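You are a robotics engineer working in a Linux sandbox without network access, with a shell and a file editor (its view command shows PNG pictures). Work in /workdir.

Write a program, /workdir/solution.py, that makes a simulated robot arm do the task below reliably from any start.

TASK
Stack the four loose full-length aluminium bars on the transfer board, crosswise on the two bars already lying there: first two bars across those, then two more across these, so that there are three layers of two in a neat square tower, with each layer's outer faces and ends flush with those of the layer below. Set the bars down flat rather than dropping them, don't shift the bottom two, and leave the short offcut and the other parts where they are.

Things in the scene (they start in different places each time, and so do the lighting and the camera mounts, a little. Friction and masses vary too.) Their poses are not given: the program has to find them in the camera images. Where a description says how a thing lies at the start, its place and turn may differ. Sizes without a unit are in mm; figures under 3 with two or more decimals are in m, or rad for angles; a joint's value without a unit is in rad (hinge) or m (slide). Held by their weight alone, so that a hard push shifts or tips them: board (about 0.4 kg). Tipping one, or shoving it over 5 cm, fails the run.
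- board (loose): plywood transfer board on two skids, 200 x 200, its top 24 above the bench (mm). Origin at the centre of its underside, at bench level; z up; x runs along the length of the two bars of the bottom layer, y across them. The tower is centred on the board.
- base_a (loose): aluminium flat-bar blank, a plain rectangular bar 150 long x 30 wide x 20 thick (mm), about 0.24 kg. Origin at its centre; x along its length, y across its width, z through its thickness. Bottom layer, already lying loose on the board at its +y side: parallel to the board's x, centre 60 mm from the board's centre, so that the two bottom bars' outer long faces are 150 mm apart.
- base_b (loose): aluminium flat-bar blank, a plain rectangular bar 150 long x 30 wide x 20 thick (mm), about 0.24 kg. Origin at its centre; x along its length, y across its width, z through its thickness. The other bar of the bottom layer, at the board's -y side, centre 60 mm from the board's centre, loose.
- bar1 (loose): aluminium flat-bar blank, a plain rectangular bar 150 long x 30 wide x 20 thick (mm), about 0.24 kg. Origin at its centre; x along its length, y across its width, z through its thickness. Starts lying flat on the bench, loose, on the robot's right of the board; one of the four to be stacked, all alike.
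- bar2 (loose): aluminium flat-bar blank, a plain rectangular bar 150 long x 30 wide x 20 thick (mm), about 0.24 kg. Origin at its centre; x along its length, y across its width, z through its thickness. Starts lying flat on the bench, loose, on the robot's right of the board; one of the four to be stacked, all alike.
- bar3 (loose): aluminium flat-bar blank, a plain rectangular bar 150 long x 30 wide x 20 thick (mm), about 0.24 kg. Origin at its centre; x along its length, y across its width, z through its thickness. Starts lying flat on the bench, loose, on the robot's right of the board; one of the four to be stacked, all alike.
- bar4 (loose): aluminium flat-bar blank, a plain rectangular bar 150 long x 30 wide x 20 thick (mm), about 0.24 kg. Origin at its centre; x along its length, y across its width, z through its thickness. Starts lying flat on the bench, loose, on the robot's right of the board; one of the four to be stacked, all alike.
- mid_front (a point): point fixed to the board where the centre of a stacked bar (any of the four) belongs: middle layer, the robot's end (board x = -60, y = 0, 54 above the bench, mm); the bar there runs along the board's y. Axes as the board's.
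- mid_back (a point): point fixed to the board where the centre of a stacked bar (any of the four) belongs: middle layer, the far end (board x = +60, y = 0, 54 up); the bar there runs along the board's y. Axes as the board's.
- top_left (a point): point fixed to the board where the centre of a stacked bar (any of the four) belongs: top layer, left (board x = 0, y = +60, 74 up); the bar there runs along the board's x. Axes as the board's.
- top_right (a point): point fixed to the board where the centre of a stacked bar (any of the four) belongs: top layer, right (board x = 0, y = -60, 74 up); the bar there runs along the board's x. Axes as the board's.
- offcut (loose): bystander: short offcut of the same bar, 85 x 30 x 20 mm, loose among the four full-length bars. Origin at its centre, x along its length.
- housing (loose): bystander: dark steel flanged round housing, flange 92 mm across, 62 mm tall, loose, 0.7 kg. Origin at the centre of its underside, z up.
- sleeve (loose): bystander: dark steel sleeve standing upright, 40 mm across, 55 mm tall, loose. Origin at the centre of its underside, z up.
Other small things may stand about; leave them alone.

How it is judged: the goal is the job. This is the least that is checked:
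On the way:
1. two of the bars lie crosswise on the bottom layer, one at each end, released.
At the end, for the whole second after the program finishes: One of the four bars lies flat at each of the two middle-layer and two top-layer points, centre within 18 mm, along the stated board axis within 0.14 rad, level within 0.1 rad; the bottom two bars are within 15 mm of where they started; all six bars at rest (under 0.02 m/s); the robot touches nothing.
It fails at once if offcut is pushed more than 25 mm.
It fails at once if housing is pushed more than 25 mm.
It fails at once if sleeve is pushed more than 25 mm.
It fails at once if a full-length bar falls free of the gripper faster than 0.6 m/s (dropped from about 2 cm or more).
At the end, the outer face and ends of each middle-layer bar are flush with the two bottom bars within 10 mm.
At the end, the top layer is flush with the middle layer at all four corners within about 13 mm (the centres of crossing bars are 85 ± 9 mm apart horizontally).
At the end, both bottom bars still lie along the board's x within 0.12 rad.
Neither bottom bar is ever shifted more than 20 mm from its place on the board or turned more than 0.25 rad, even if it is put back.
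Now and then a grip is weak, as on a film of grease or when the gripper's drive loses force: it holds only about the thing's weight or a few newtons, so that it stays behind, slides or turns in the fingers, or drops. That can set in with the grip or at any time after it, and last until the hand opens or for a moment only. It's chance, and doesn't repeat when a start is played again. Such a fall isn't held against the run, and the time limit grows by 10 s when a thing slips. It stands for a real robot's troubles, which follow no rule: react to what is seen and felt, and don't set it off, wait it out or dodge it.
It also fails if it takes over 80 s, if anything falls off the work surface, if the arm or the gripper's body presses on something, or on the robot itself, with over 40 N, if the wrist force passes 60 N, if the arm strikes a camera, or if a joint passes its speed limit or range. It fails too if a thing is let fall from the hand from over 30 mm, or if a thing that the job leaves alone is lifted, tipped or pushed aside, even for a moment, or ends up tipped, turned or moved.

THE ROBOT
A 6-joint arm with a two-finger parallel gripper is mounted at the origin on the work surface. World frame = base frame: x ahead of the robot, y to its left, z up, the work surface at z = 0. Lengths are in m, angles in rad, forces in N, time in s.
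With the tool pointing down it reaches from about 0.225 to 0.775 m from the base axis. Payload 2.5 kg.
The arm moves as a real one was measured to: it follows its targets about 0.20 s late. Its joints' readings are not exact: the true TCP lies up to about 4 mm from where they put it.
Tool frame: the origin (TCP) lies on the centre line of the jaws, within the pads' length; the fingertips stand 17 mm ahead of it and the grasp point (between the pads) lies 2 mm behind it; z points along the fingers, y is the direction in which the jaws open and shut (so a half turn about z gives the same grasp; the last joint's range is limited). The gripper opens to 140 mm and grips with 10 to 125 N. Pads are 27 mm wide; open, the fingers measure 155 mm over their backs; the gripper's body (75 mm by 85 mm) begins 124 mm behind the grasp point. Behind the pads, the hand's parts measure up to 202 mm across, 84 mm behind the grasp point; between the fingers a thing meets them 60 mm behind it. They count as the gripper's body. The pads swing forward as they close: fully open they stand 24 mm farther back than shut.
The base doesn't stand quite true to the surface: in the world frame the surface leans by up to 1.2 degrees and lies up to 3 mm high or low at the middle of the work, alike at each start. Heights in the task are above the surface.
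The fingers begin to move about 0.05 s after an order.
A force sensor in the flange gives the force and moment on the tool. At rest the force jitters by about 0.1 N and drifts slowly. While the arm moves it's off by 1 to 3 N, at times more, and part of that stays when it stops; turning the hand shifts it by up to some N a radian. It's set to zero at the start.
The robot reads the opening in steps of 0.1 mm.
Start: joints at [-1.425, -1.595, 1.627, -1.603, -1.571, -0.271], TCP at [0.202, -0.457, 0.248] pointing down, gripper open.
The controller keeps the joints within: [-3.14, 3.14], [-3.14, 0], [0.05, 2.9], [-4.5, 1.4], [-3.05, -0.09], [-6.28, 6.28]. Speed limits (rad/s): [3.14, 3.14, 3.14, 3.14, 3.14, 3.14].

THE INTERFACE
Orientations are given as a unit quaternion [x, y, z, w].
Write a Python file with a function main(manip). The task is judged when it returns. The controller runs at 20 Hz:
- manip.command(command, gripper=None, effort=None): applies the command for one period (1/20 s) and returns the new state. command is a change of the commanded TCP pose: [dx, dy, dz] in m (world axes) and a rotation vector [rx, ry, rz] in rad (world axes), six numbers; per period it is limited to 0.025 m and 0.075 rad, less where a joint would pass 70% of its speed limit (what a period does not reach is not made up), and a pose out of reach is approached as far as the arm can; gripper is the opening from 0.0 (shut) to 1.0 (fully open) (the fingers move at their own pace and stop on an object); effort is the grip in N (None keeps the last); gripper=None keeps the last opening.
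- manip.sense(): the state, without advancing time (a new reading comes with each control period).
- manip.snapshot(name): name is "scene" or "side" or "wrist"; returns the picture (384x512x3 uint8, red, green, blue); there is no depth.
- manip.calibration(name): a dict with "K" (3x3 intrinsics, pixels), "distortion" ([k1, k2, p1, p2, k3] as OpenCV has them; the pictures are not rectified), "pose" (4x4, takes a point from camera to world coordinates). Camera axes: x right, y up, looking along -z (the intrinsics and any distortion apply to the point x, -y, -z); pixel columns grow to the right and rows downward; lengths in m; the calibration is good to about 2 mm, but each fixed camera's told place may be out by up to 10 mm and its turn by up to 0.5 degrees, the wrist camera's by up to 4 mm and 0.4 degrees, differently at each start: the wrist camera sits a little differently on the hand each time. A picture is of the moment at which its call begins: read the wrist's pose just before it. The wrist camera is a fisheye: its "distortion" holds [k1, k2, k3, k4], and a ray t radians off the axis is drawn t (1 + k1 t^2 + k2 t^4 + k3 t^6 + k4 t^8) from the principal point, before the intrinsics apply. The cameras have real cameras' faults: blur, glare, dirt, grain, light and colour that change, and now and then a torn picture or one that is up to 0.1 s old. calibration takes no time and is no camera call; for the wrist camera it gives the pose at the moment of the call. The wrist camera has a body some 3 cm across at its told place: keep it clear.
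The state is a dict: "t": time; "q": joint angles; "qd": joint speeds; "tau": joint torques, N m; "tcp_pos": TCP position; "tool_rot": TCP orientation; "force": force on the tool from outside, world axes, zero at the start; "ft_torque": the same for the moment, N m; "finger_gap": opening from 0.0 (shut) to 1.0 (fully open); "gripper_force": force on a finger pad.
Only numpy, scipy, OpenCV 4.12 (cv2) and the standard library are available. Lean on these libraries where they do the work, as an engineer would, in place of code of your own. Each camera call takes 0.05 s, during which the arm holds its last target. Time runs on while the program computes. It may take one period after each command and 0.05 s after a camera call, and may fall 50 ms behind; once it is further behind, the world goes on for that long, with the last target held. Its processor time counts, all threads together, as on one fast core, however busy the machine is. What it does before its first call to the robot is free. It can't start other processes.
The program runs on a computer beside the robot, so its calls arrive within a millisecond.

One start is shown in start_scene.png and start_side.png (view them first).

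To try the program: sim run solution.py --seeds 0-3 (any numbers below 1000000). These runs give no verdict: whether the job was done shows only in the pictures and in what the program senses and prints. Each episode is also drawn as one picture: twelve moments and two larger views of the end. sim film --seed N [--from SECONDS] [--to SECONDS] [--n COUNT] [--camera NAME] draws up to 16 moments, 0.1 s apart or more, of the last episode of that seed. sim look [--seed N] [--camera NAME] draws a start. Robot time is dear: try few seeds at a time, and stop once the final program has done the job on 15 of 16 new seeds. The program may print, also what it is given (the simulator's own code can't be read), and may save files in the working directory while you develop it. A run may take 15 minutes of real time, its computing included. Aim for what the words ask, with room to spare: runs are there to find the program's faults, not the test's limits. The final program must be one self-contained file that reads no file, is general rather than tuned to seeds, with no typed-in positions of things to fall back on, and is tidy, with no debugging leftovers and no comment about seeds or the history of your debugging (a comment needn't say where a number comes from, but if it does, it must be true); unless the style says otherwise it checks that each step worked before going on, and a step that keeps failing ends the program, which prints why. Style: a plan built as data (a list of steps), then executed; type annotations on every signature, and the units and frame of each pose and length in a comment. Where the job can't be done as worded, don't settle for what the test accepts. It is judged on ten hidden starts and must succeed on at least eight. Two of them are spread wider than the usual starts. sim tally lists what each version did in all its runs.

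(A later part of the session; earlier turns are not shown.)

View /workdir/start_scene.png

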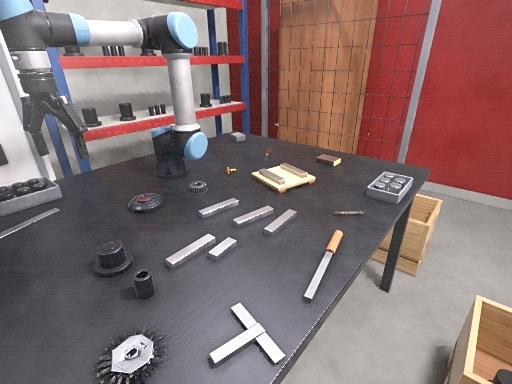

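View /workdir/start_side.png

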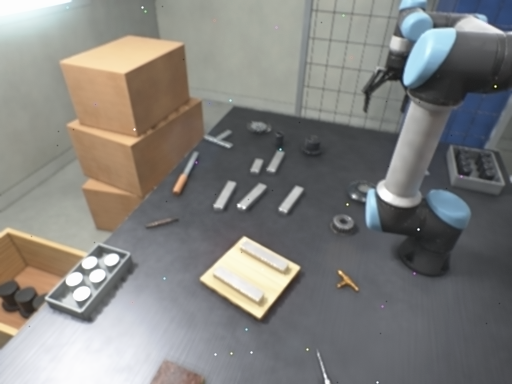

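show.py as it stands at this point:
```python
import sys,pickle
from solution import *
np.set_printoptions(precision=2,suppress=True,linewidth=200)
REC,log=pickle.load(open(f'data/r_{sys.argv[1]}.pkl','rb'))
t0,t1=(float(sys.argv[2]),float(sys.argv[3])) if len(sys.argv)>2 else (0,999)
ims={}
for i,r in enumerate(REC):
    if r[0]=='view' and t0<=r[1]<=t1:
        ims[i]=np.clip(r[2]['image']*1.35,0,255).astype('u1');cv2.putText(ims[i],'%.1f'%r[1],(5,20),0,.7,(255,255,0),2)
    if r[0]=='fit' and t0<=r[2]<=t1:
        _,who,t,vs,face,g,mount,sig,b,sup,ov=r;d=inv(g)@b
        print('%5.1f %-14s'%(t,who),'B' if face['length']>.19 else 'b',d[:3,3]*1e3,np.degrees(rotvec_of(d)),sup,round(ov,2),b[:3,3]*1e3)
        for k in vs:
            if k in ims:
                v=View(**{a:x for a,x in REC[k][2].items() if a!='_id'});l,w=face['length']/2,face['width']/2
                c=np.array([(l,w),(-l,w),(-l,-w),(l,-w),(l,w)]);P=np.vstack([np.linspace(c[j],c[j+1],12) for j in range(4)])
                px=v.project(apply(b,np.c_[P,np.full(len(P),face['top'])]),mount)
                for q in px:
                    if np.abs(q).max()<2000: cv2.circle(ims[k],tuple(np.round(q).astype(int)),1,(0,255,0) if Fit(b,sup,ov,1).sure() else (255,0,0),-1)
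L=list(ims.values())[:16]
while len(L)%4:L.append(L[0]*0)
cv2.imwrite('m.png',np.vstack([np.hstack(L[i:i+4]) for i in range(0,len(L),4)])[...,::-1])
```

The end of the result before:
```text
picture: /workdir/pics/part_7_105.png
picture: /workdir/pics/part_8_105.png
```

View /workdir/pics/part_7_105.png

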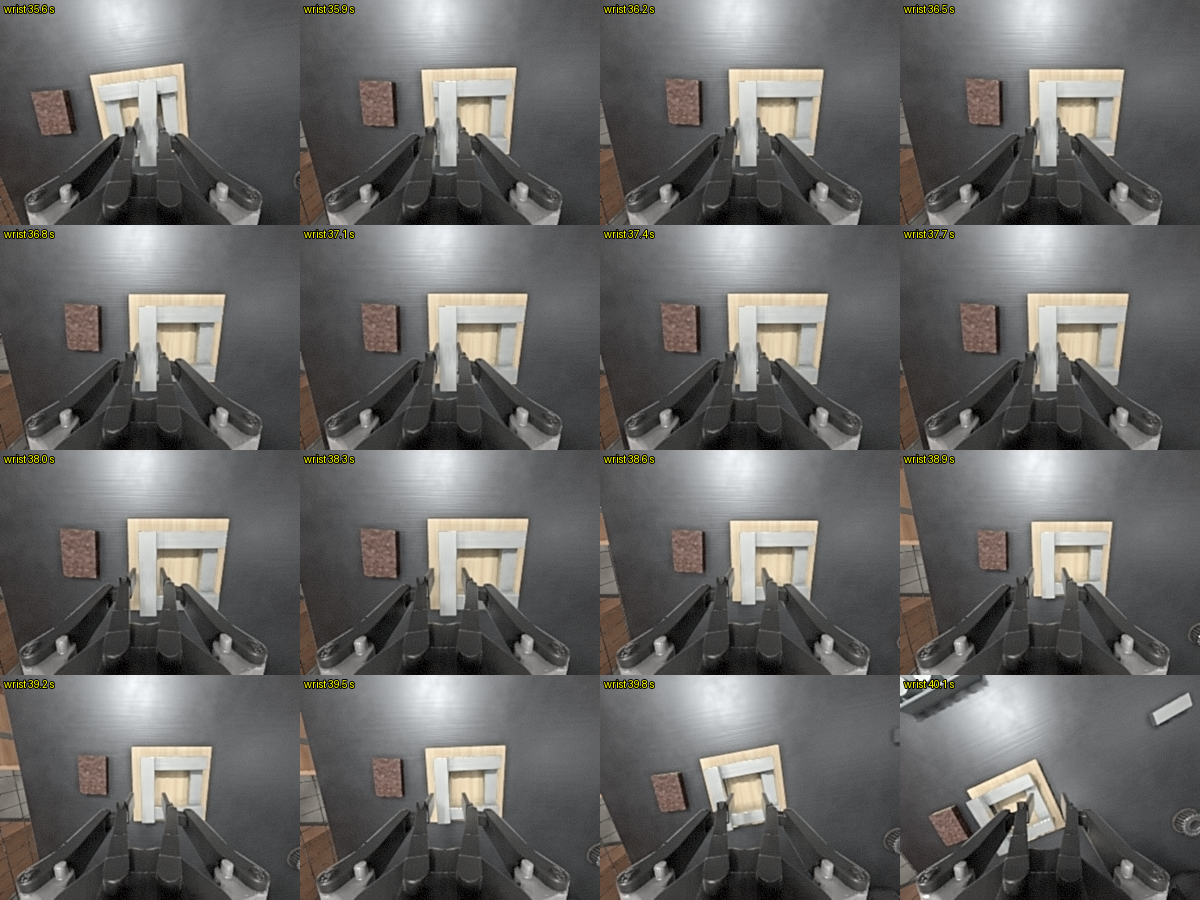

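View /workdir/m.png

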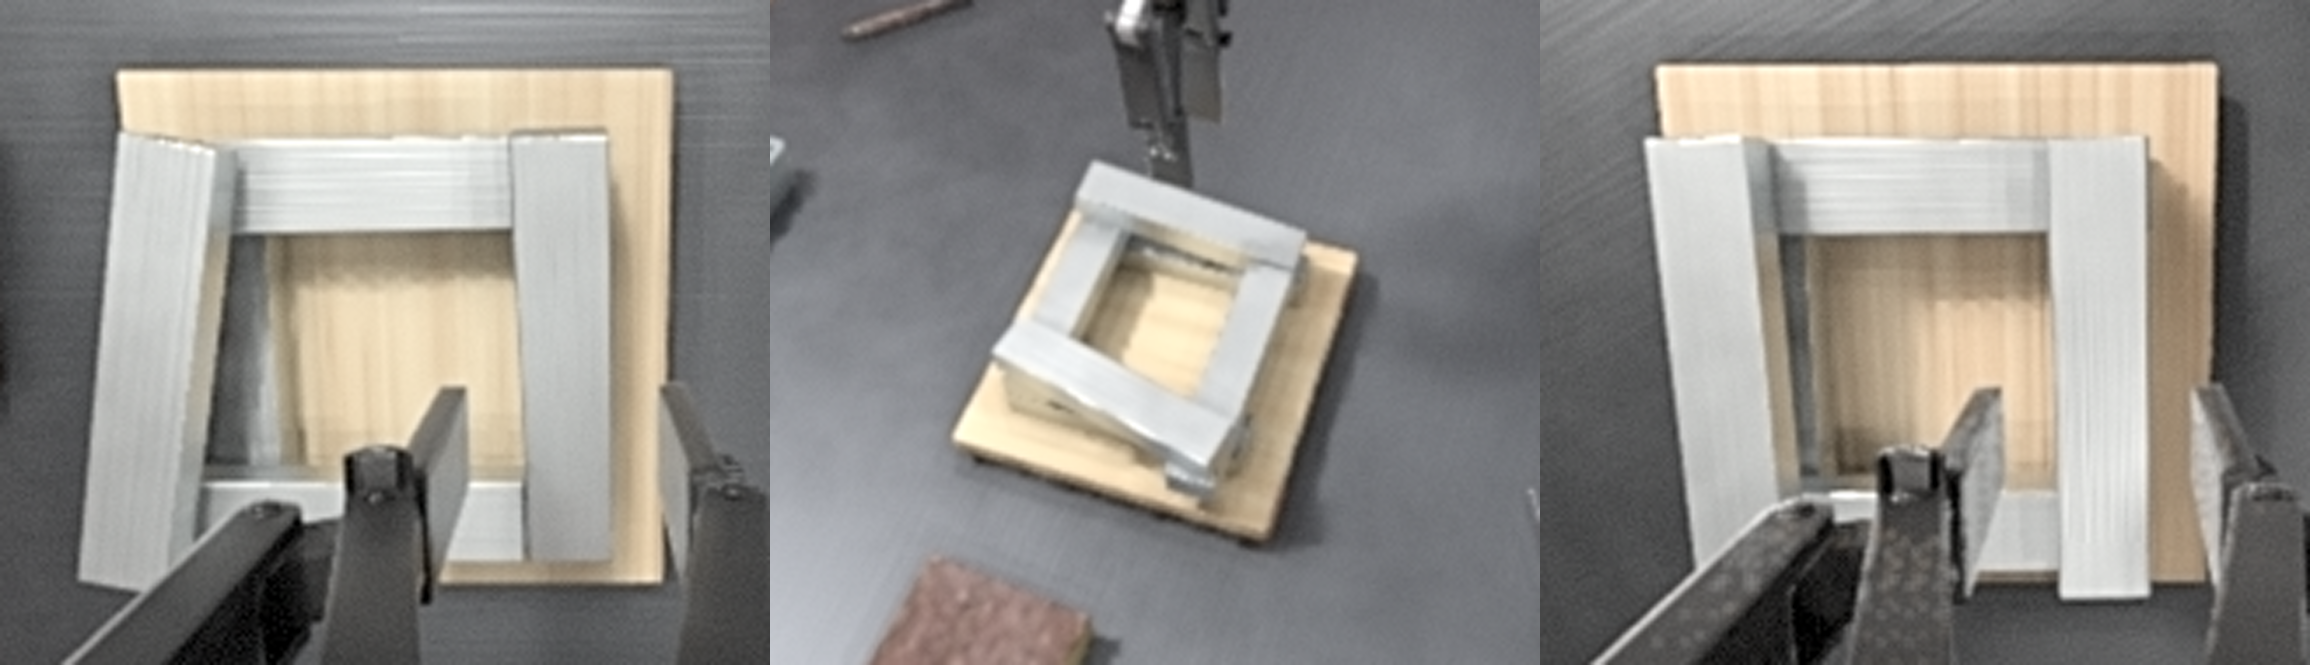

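```bash
cd /workdir; sim film --seed 105 --from 46.3 --to 47.8 --n 16 --camera side; sim film --seed 105 --from 46.3 --to 47.8 --n 16 --camera wrist; sim film --seed 105 --from 46.3 --to 47.8 --n 16 --camera scene; python3 -c "
import cv2,numpy as np
def grid(f,x,y,w,h):
    im=cv2.imread(f);T=[cv2.resize(im[r*225+y:r*225+y+h,c*300+x:c*300+x+w],(400,400*h//w),interpolation=cv2.INTER_CUBIC) for r in range(4) for c in range(4)]
    return np.vstack([np.hstack(T[i:i+4]) for i in range(0,16,4)])
cv2.imwrite('m0.png',grid('pics/part_8_105.png',85,125,100,85));cv2.imwrite('m1.png',grid('pics/part_9_105.png',85,125,100,85))"
```

View /workdir/m1.png

View /workdir/m0.png

View /workdir/pics/part_10_105.png

```text
picture: /workdir/pics/part_9_105.png
picture: /workdir/pics/part_10_105.png
picture: /workdir/pics/part_11_105.png
```

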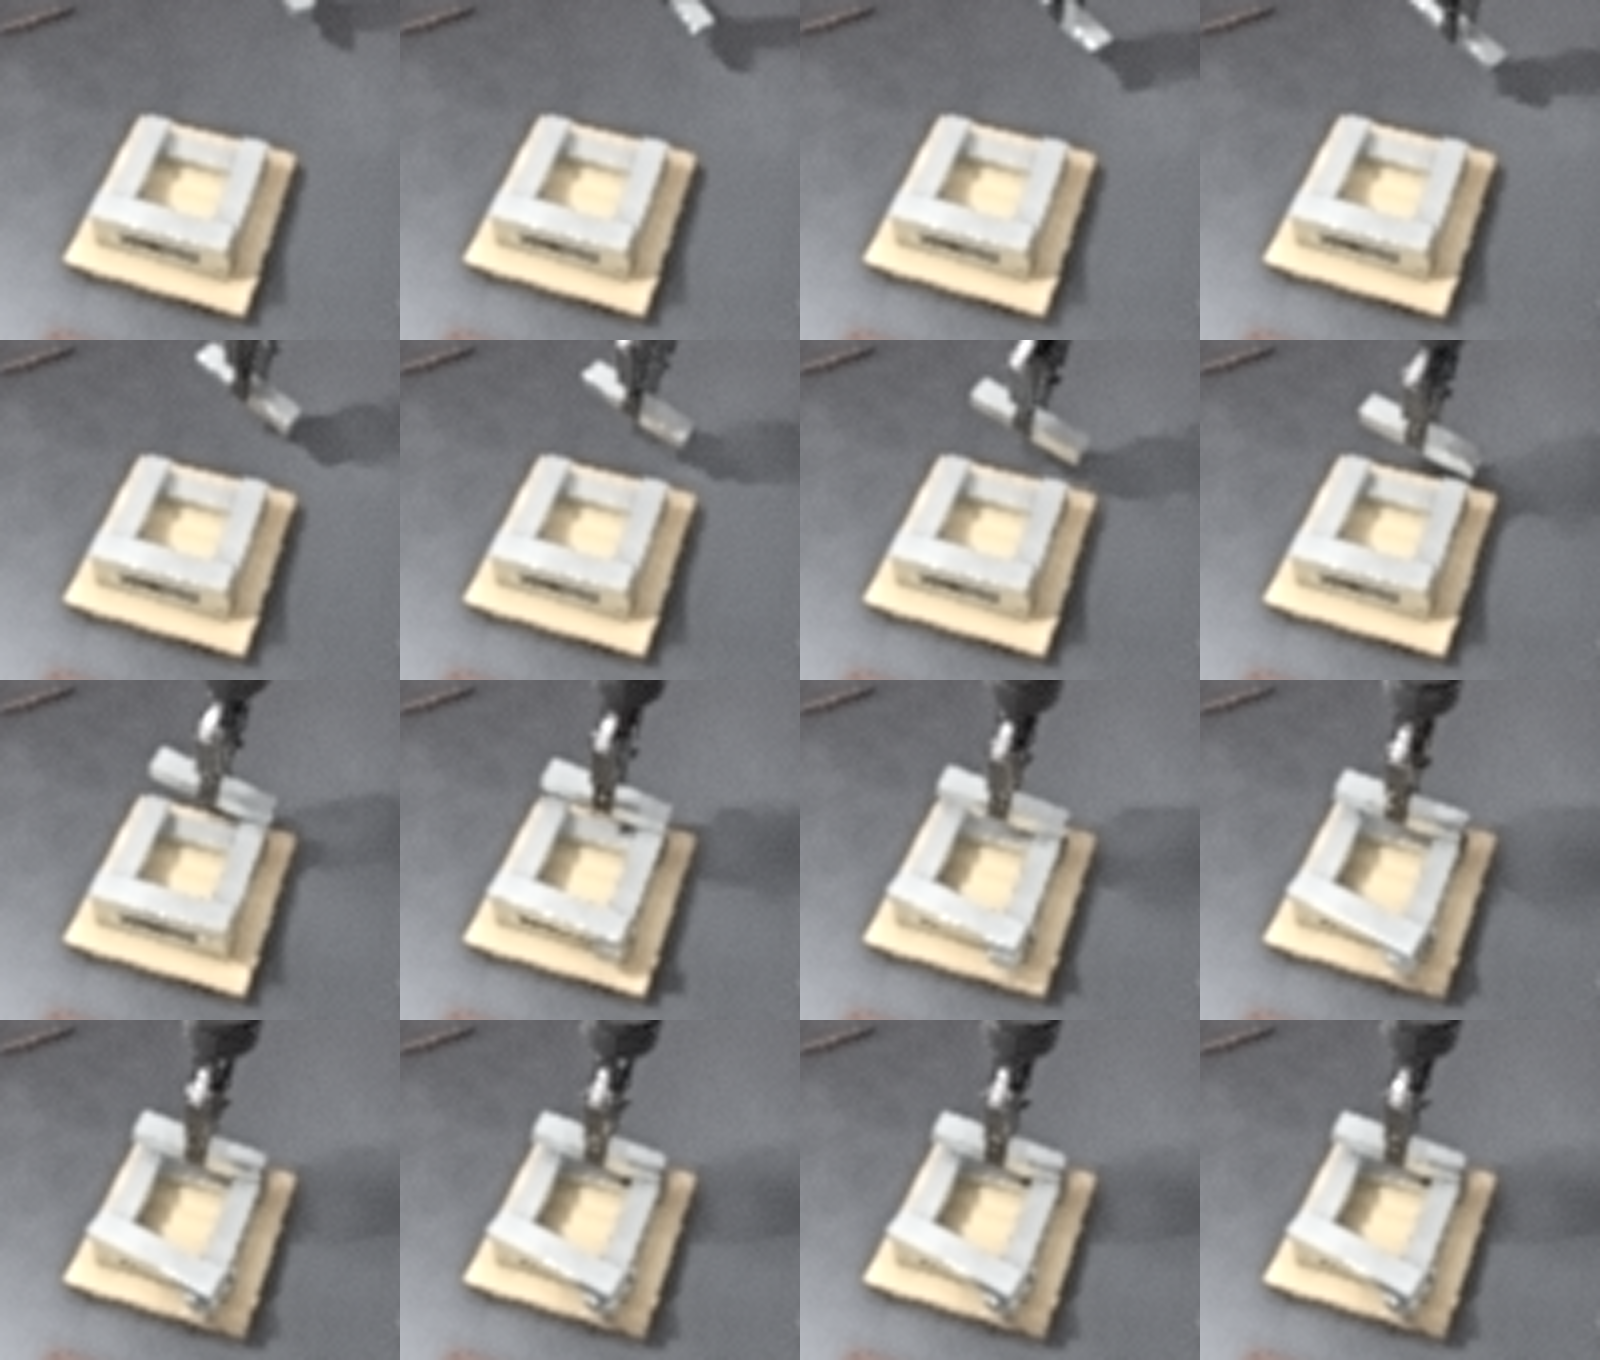

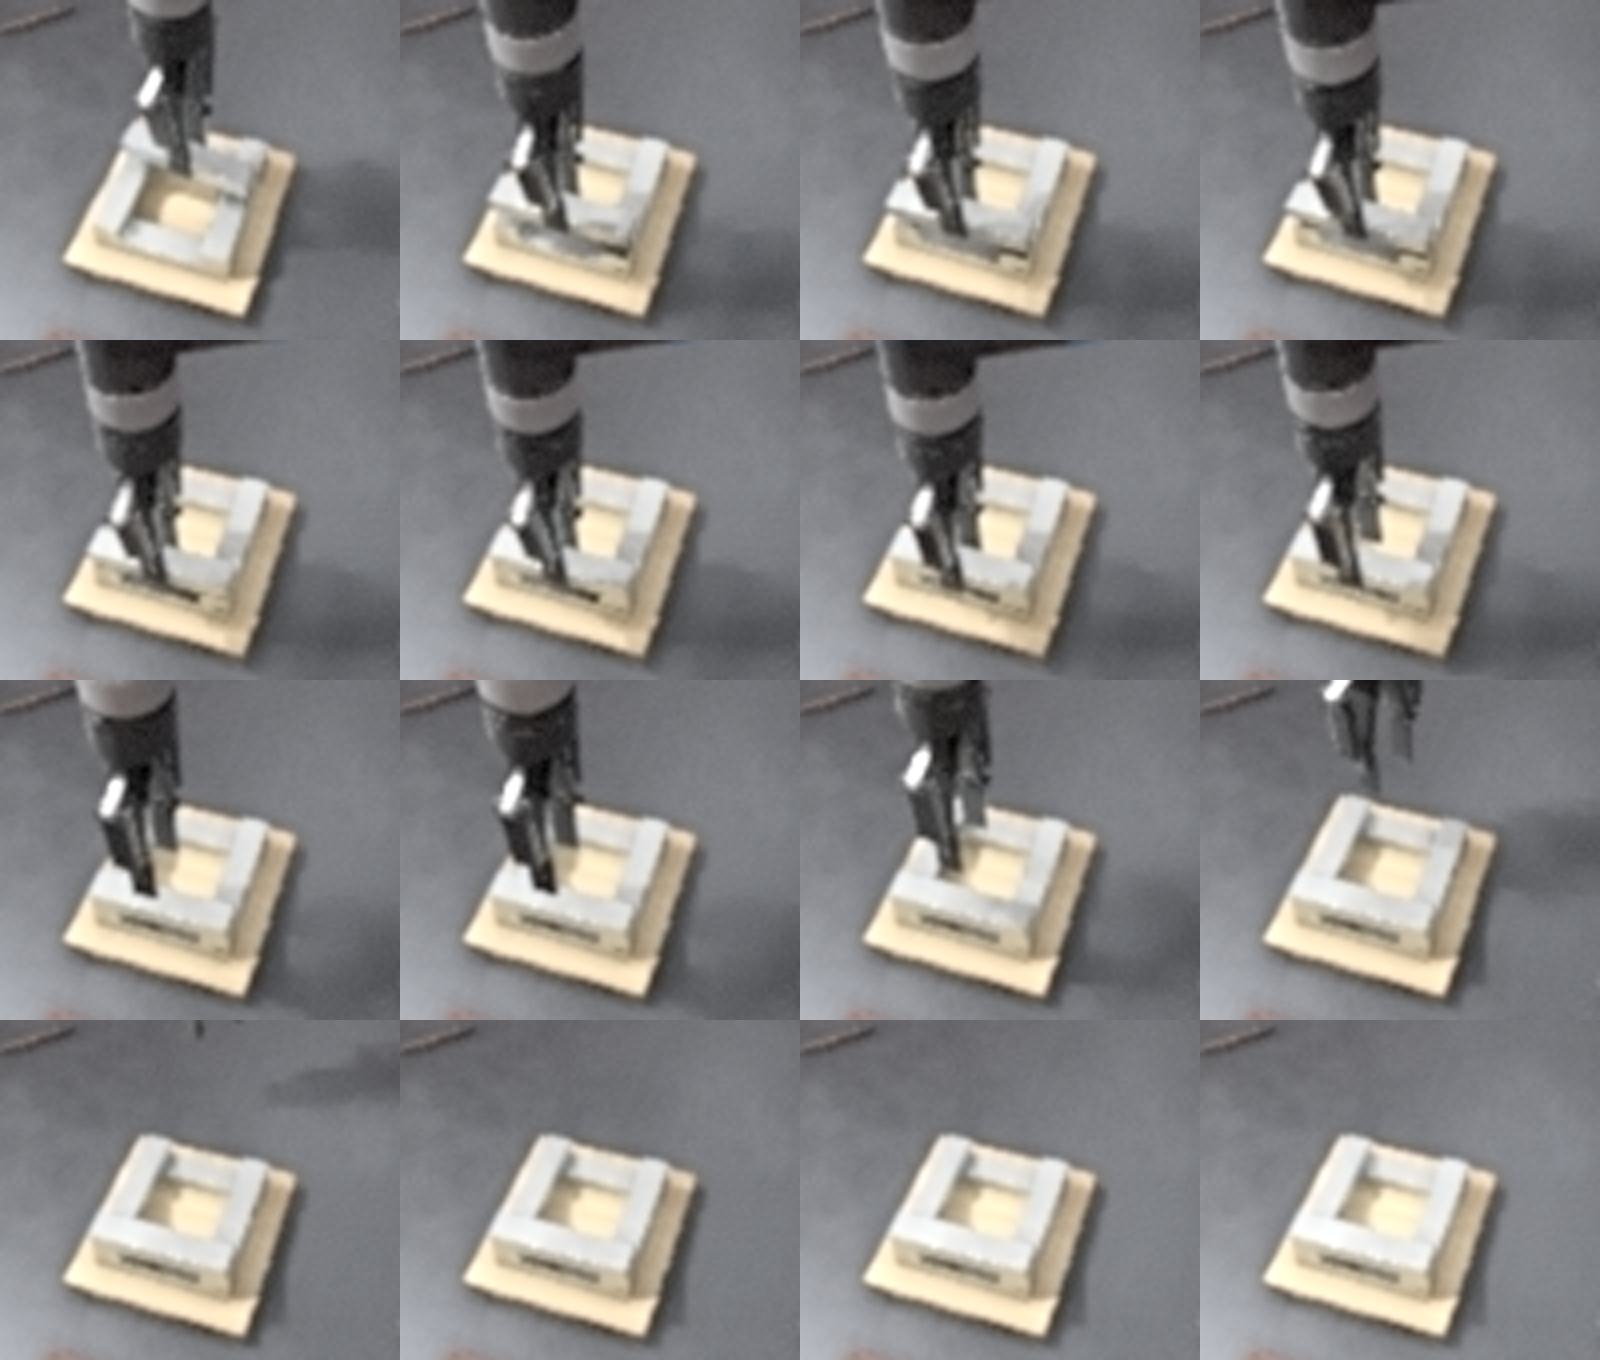

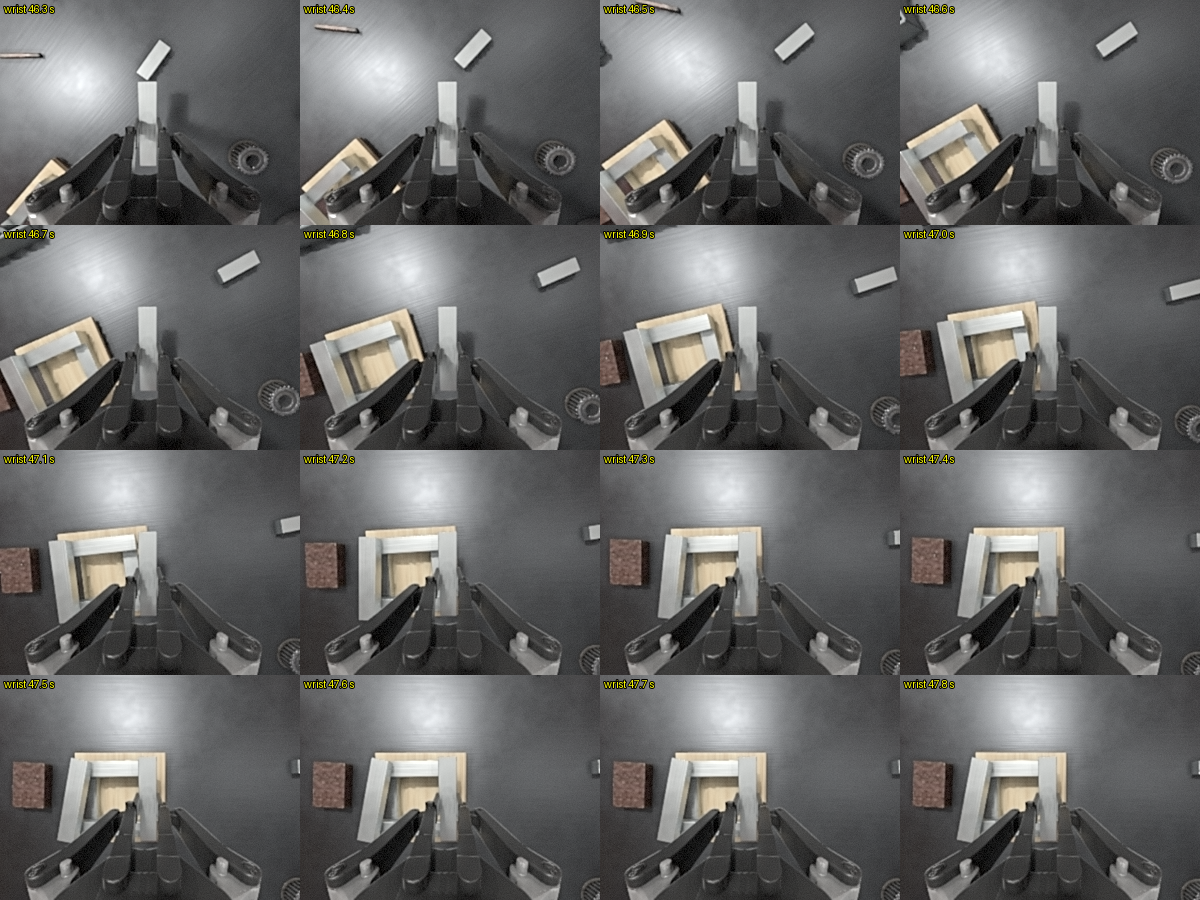

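```bash
cd /workdir; python3 -c "
import cv2,numpy as np
R=[]
for s in (4,5,6,7):
    im=cv2.imread(f'pics/film_19_{s}.png');a=im[0:225,0:300];b=im[450:675,900:1200]
    R.append(np.hstack([cv2.resize(x[70:220,30:260],None,fx=3,fy=3,interpolation=cv2.INTER_CUBIC) for x in (a,b)]+[im[675:1125,600:1200]]))
cv2.imwrite('m.png',np.vstack(R))"; for k in 111187 110629 109662; do python3 show.py $k 0 99 | grep measure_board | awk '{print $1,$(NF-3),$(NF-2),$(NF-1),$NF}' | tr '\n' ';' ; echo; done
```

View /workdir/pics/film_19_7.png

```text
14.7 1.0 [608.5 253.17 0.36];17.2 0.95 [608.63 252.88 0.39];26.2 0.77 [609.06 252.26 0.49];32.5 0.96 [608.17 253. 0.69];35.0 1.0 [608.23 252.72 0.58];41.4 1.0 [608.78 252.95 0.45];44.0 1.0 [608.69 252.66 0.51];53.8 1.0 [608.9 252.07 0.31];69.8 0.96 [608.74 252.36 0.58];72.3 1.0 [608.83 252.43 0.52];
22.4 0.96 [531.35 341.54 4.81];28.5 0.97 [531.02 342.1 4.83];31.1 1.0 [531.03 341.91 4.88];36.6 1.0 [530.78 341.75 5.17];39.1 1.0 [530.85 341.45 5.04];49.3 0.99 [531.37 340.89 3.81];54.3 1.0 [531.65 341.36 4.84];56.9 1.0 [531.55 341.22 4.86];64.2 1.0 [531.59 341.05 4.97];66.9 1.0 [531.7 340.69 4.83];
15.4 1.0 [466.6 254.48 3.61];18.0 1.0 [466.65 254.34 3.62];26.7 0.92 [466.65 254.19 3.28];32.8 0.96 [466.25 254.16 3.56];35.6 1.0 [466.4 254.07 3.63];42.3 1.0 [467.31 255.02 3.72];45.0 1.0 [467.23 254.67 3.66];55.7 1.0 [466.86 254.35 2.95];71.4 0.96 [467.3 254.51 3.58];74.0 1.0 [467.28 254.52 3.55];
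```

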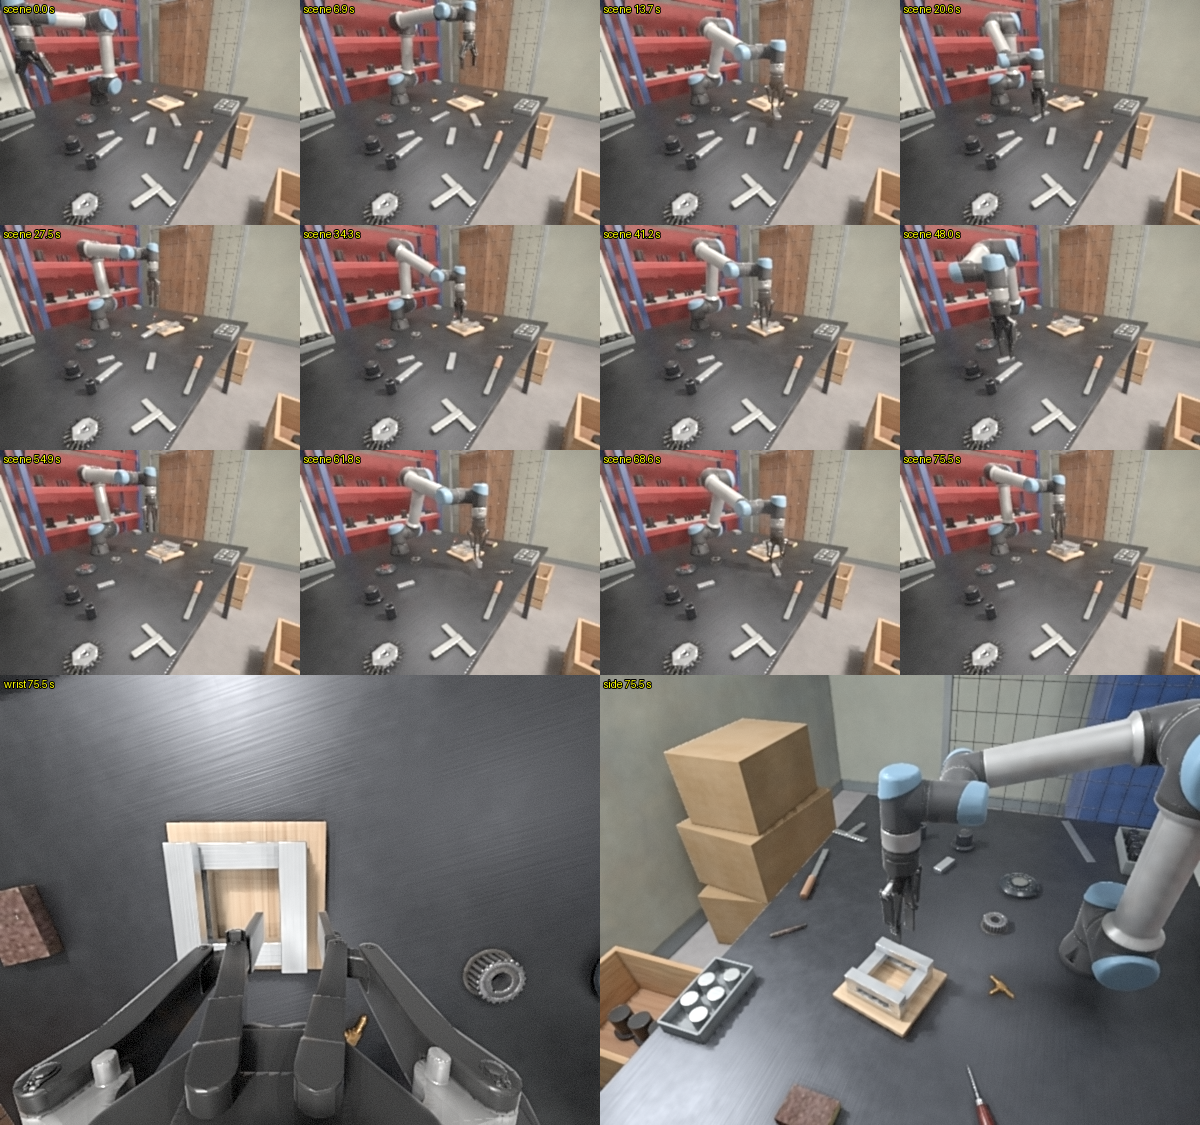

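View /workdir/m.png

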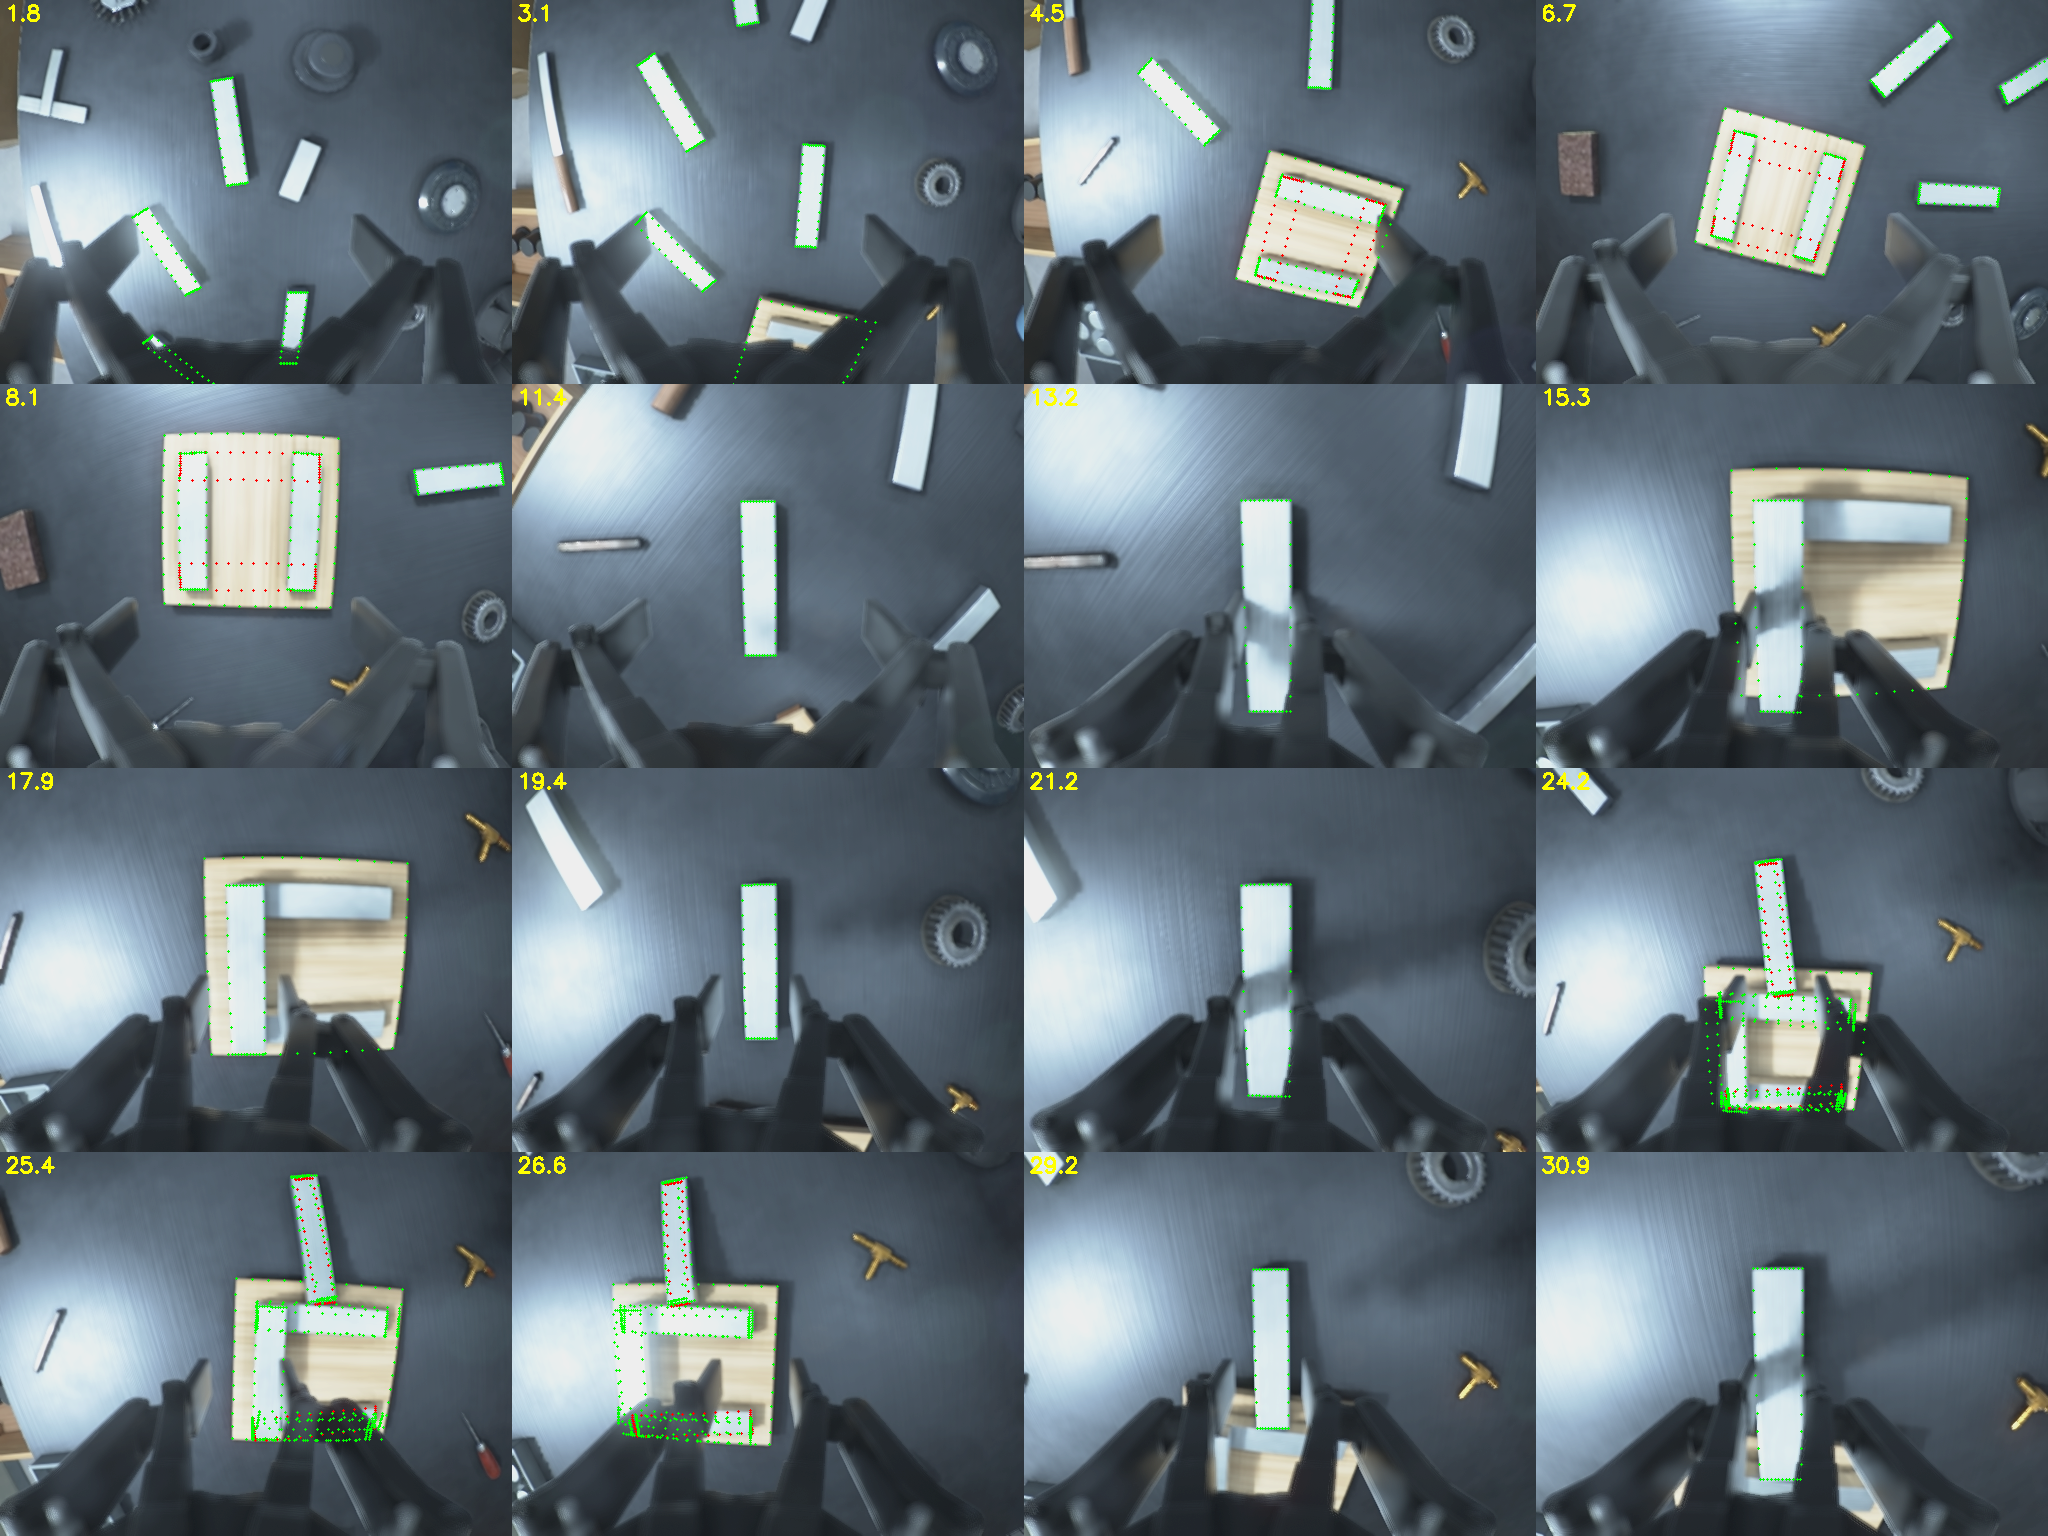

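```bash
cd /workdir; python3 -c "
import cv2,numpy as np
R=[]
for s in (4,5,6,7):
    im=cv2.imread(f'pics/film_19_{s}.png');a=im[0:225,0:300];b=im[450:675,900:1200]
    g=lambda x:cv2.resize(x[70:220,30:260],None,fx=3,fy=3,interpolation=cv2.INTER_CUBIC)
    R.append(np.hstack([g(a),g(b),np.clip(cv2.absdiff(g(a),g(b))*3.,0,255).astype('u1')]))
cv2.imwrite('cmp.png',np.vstack(R))"
```

View /workdir/cmp.png

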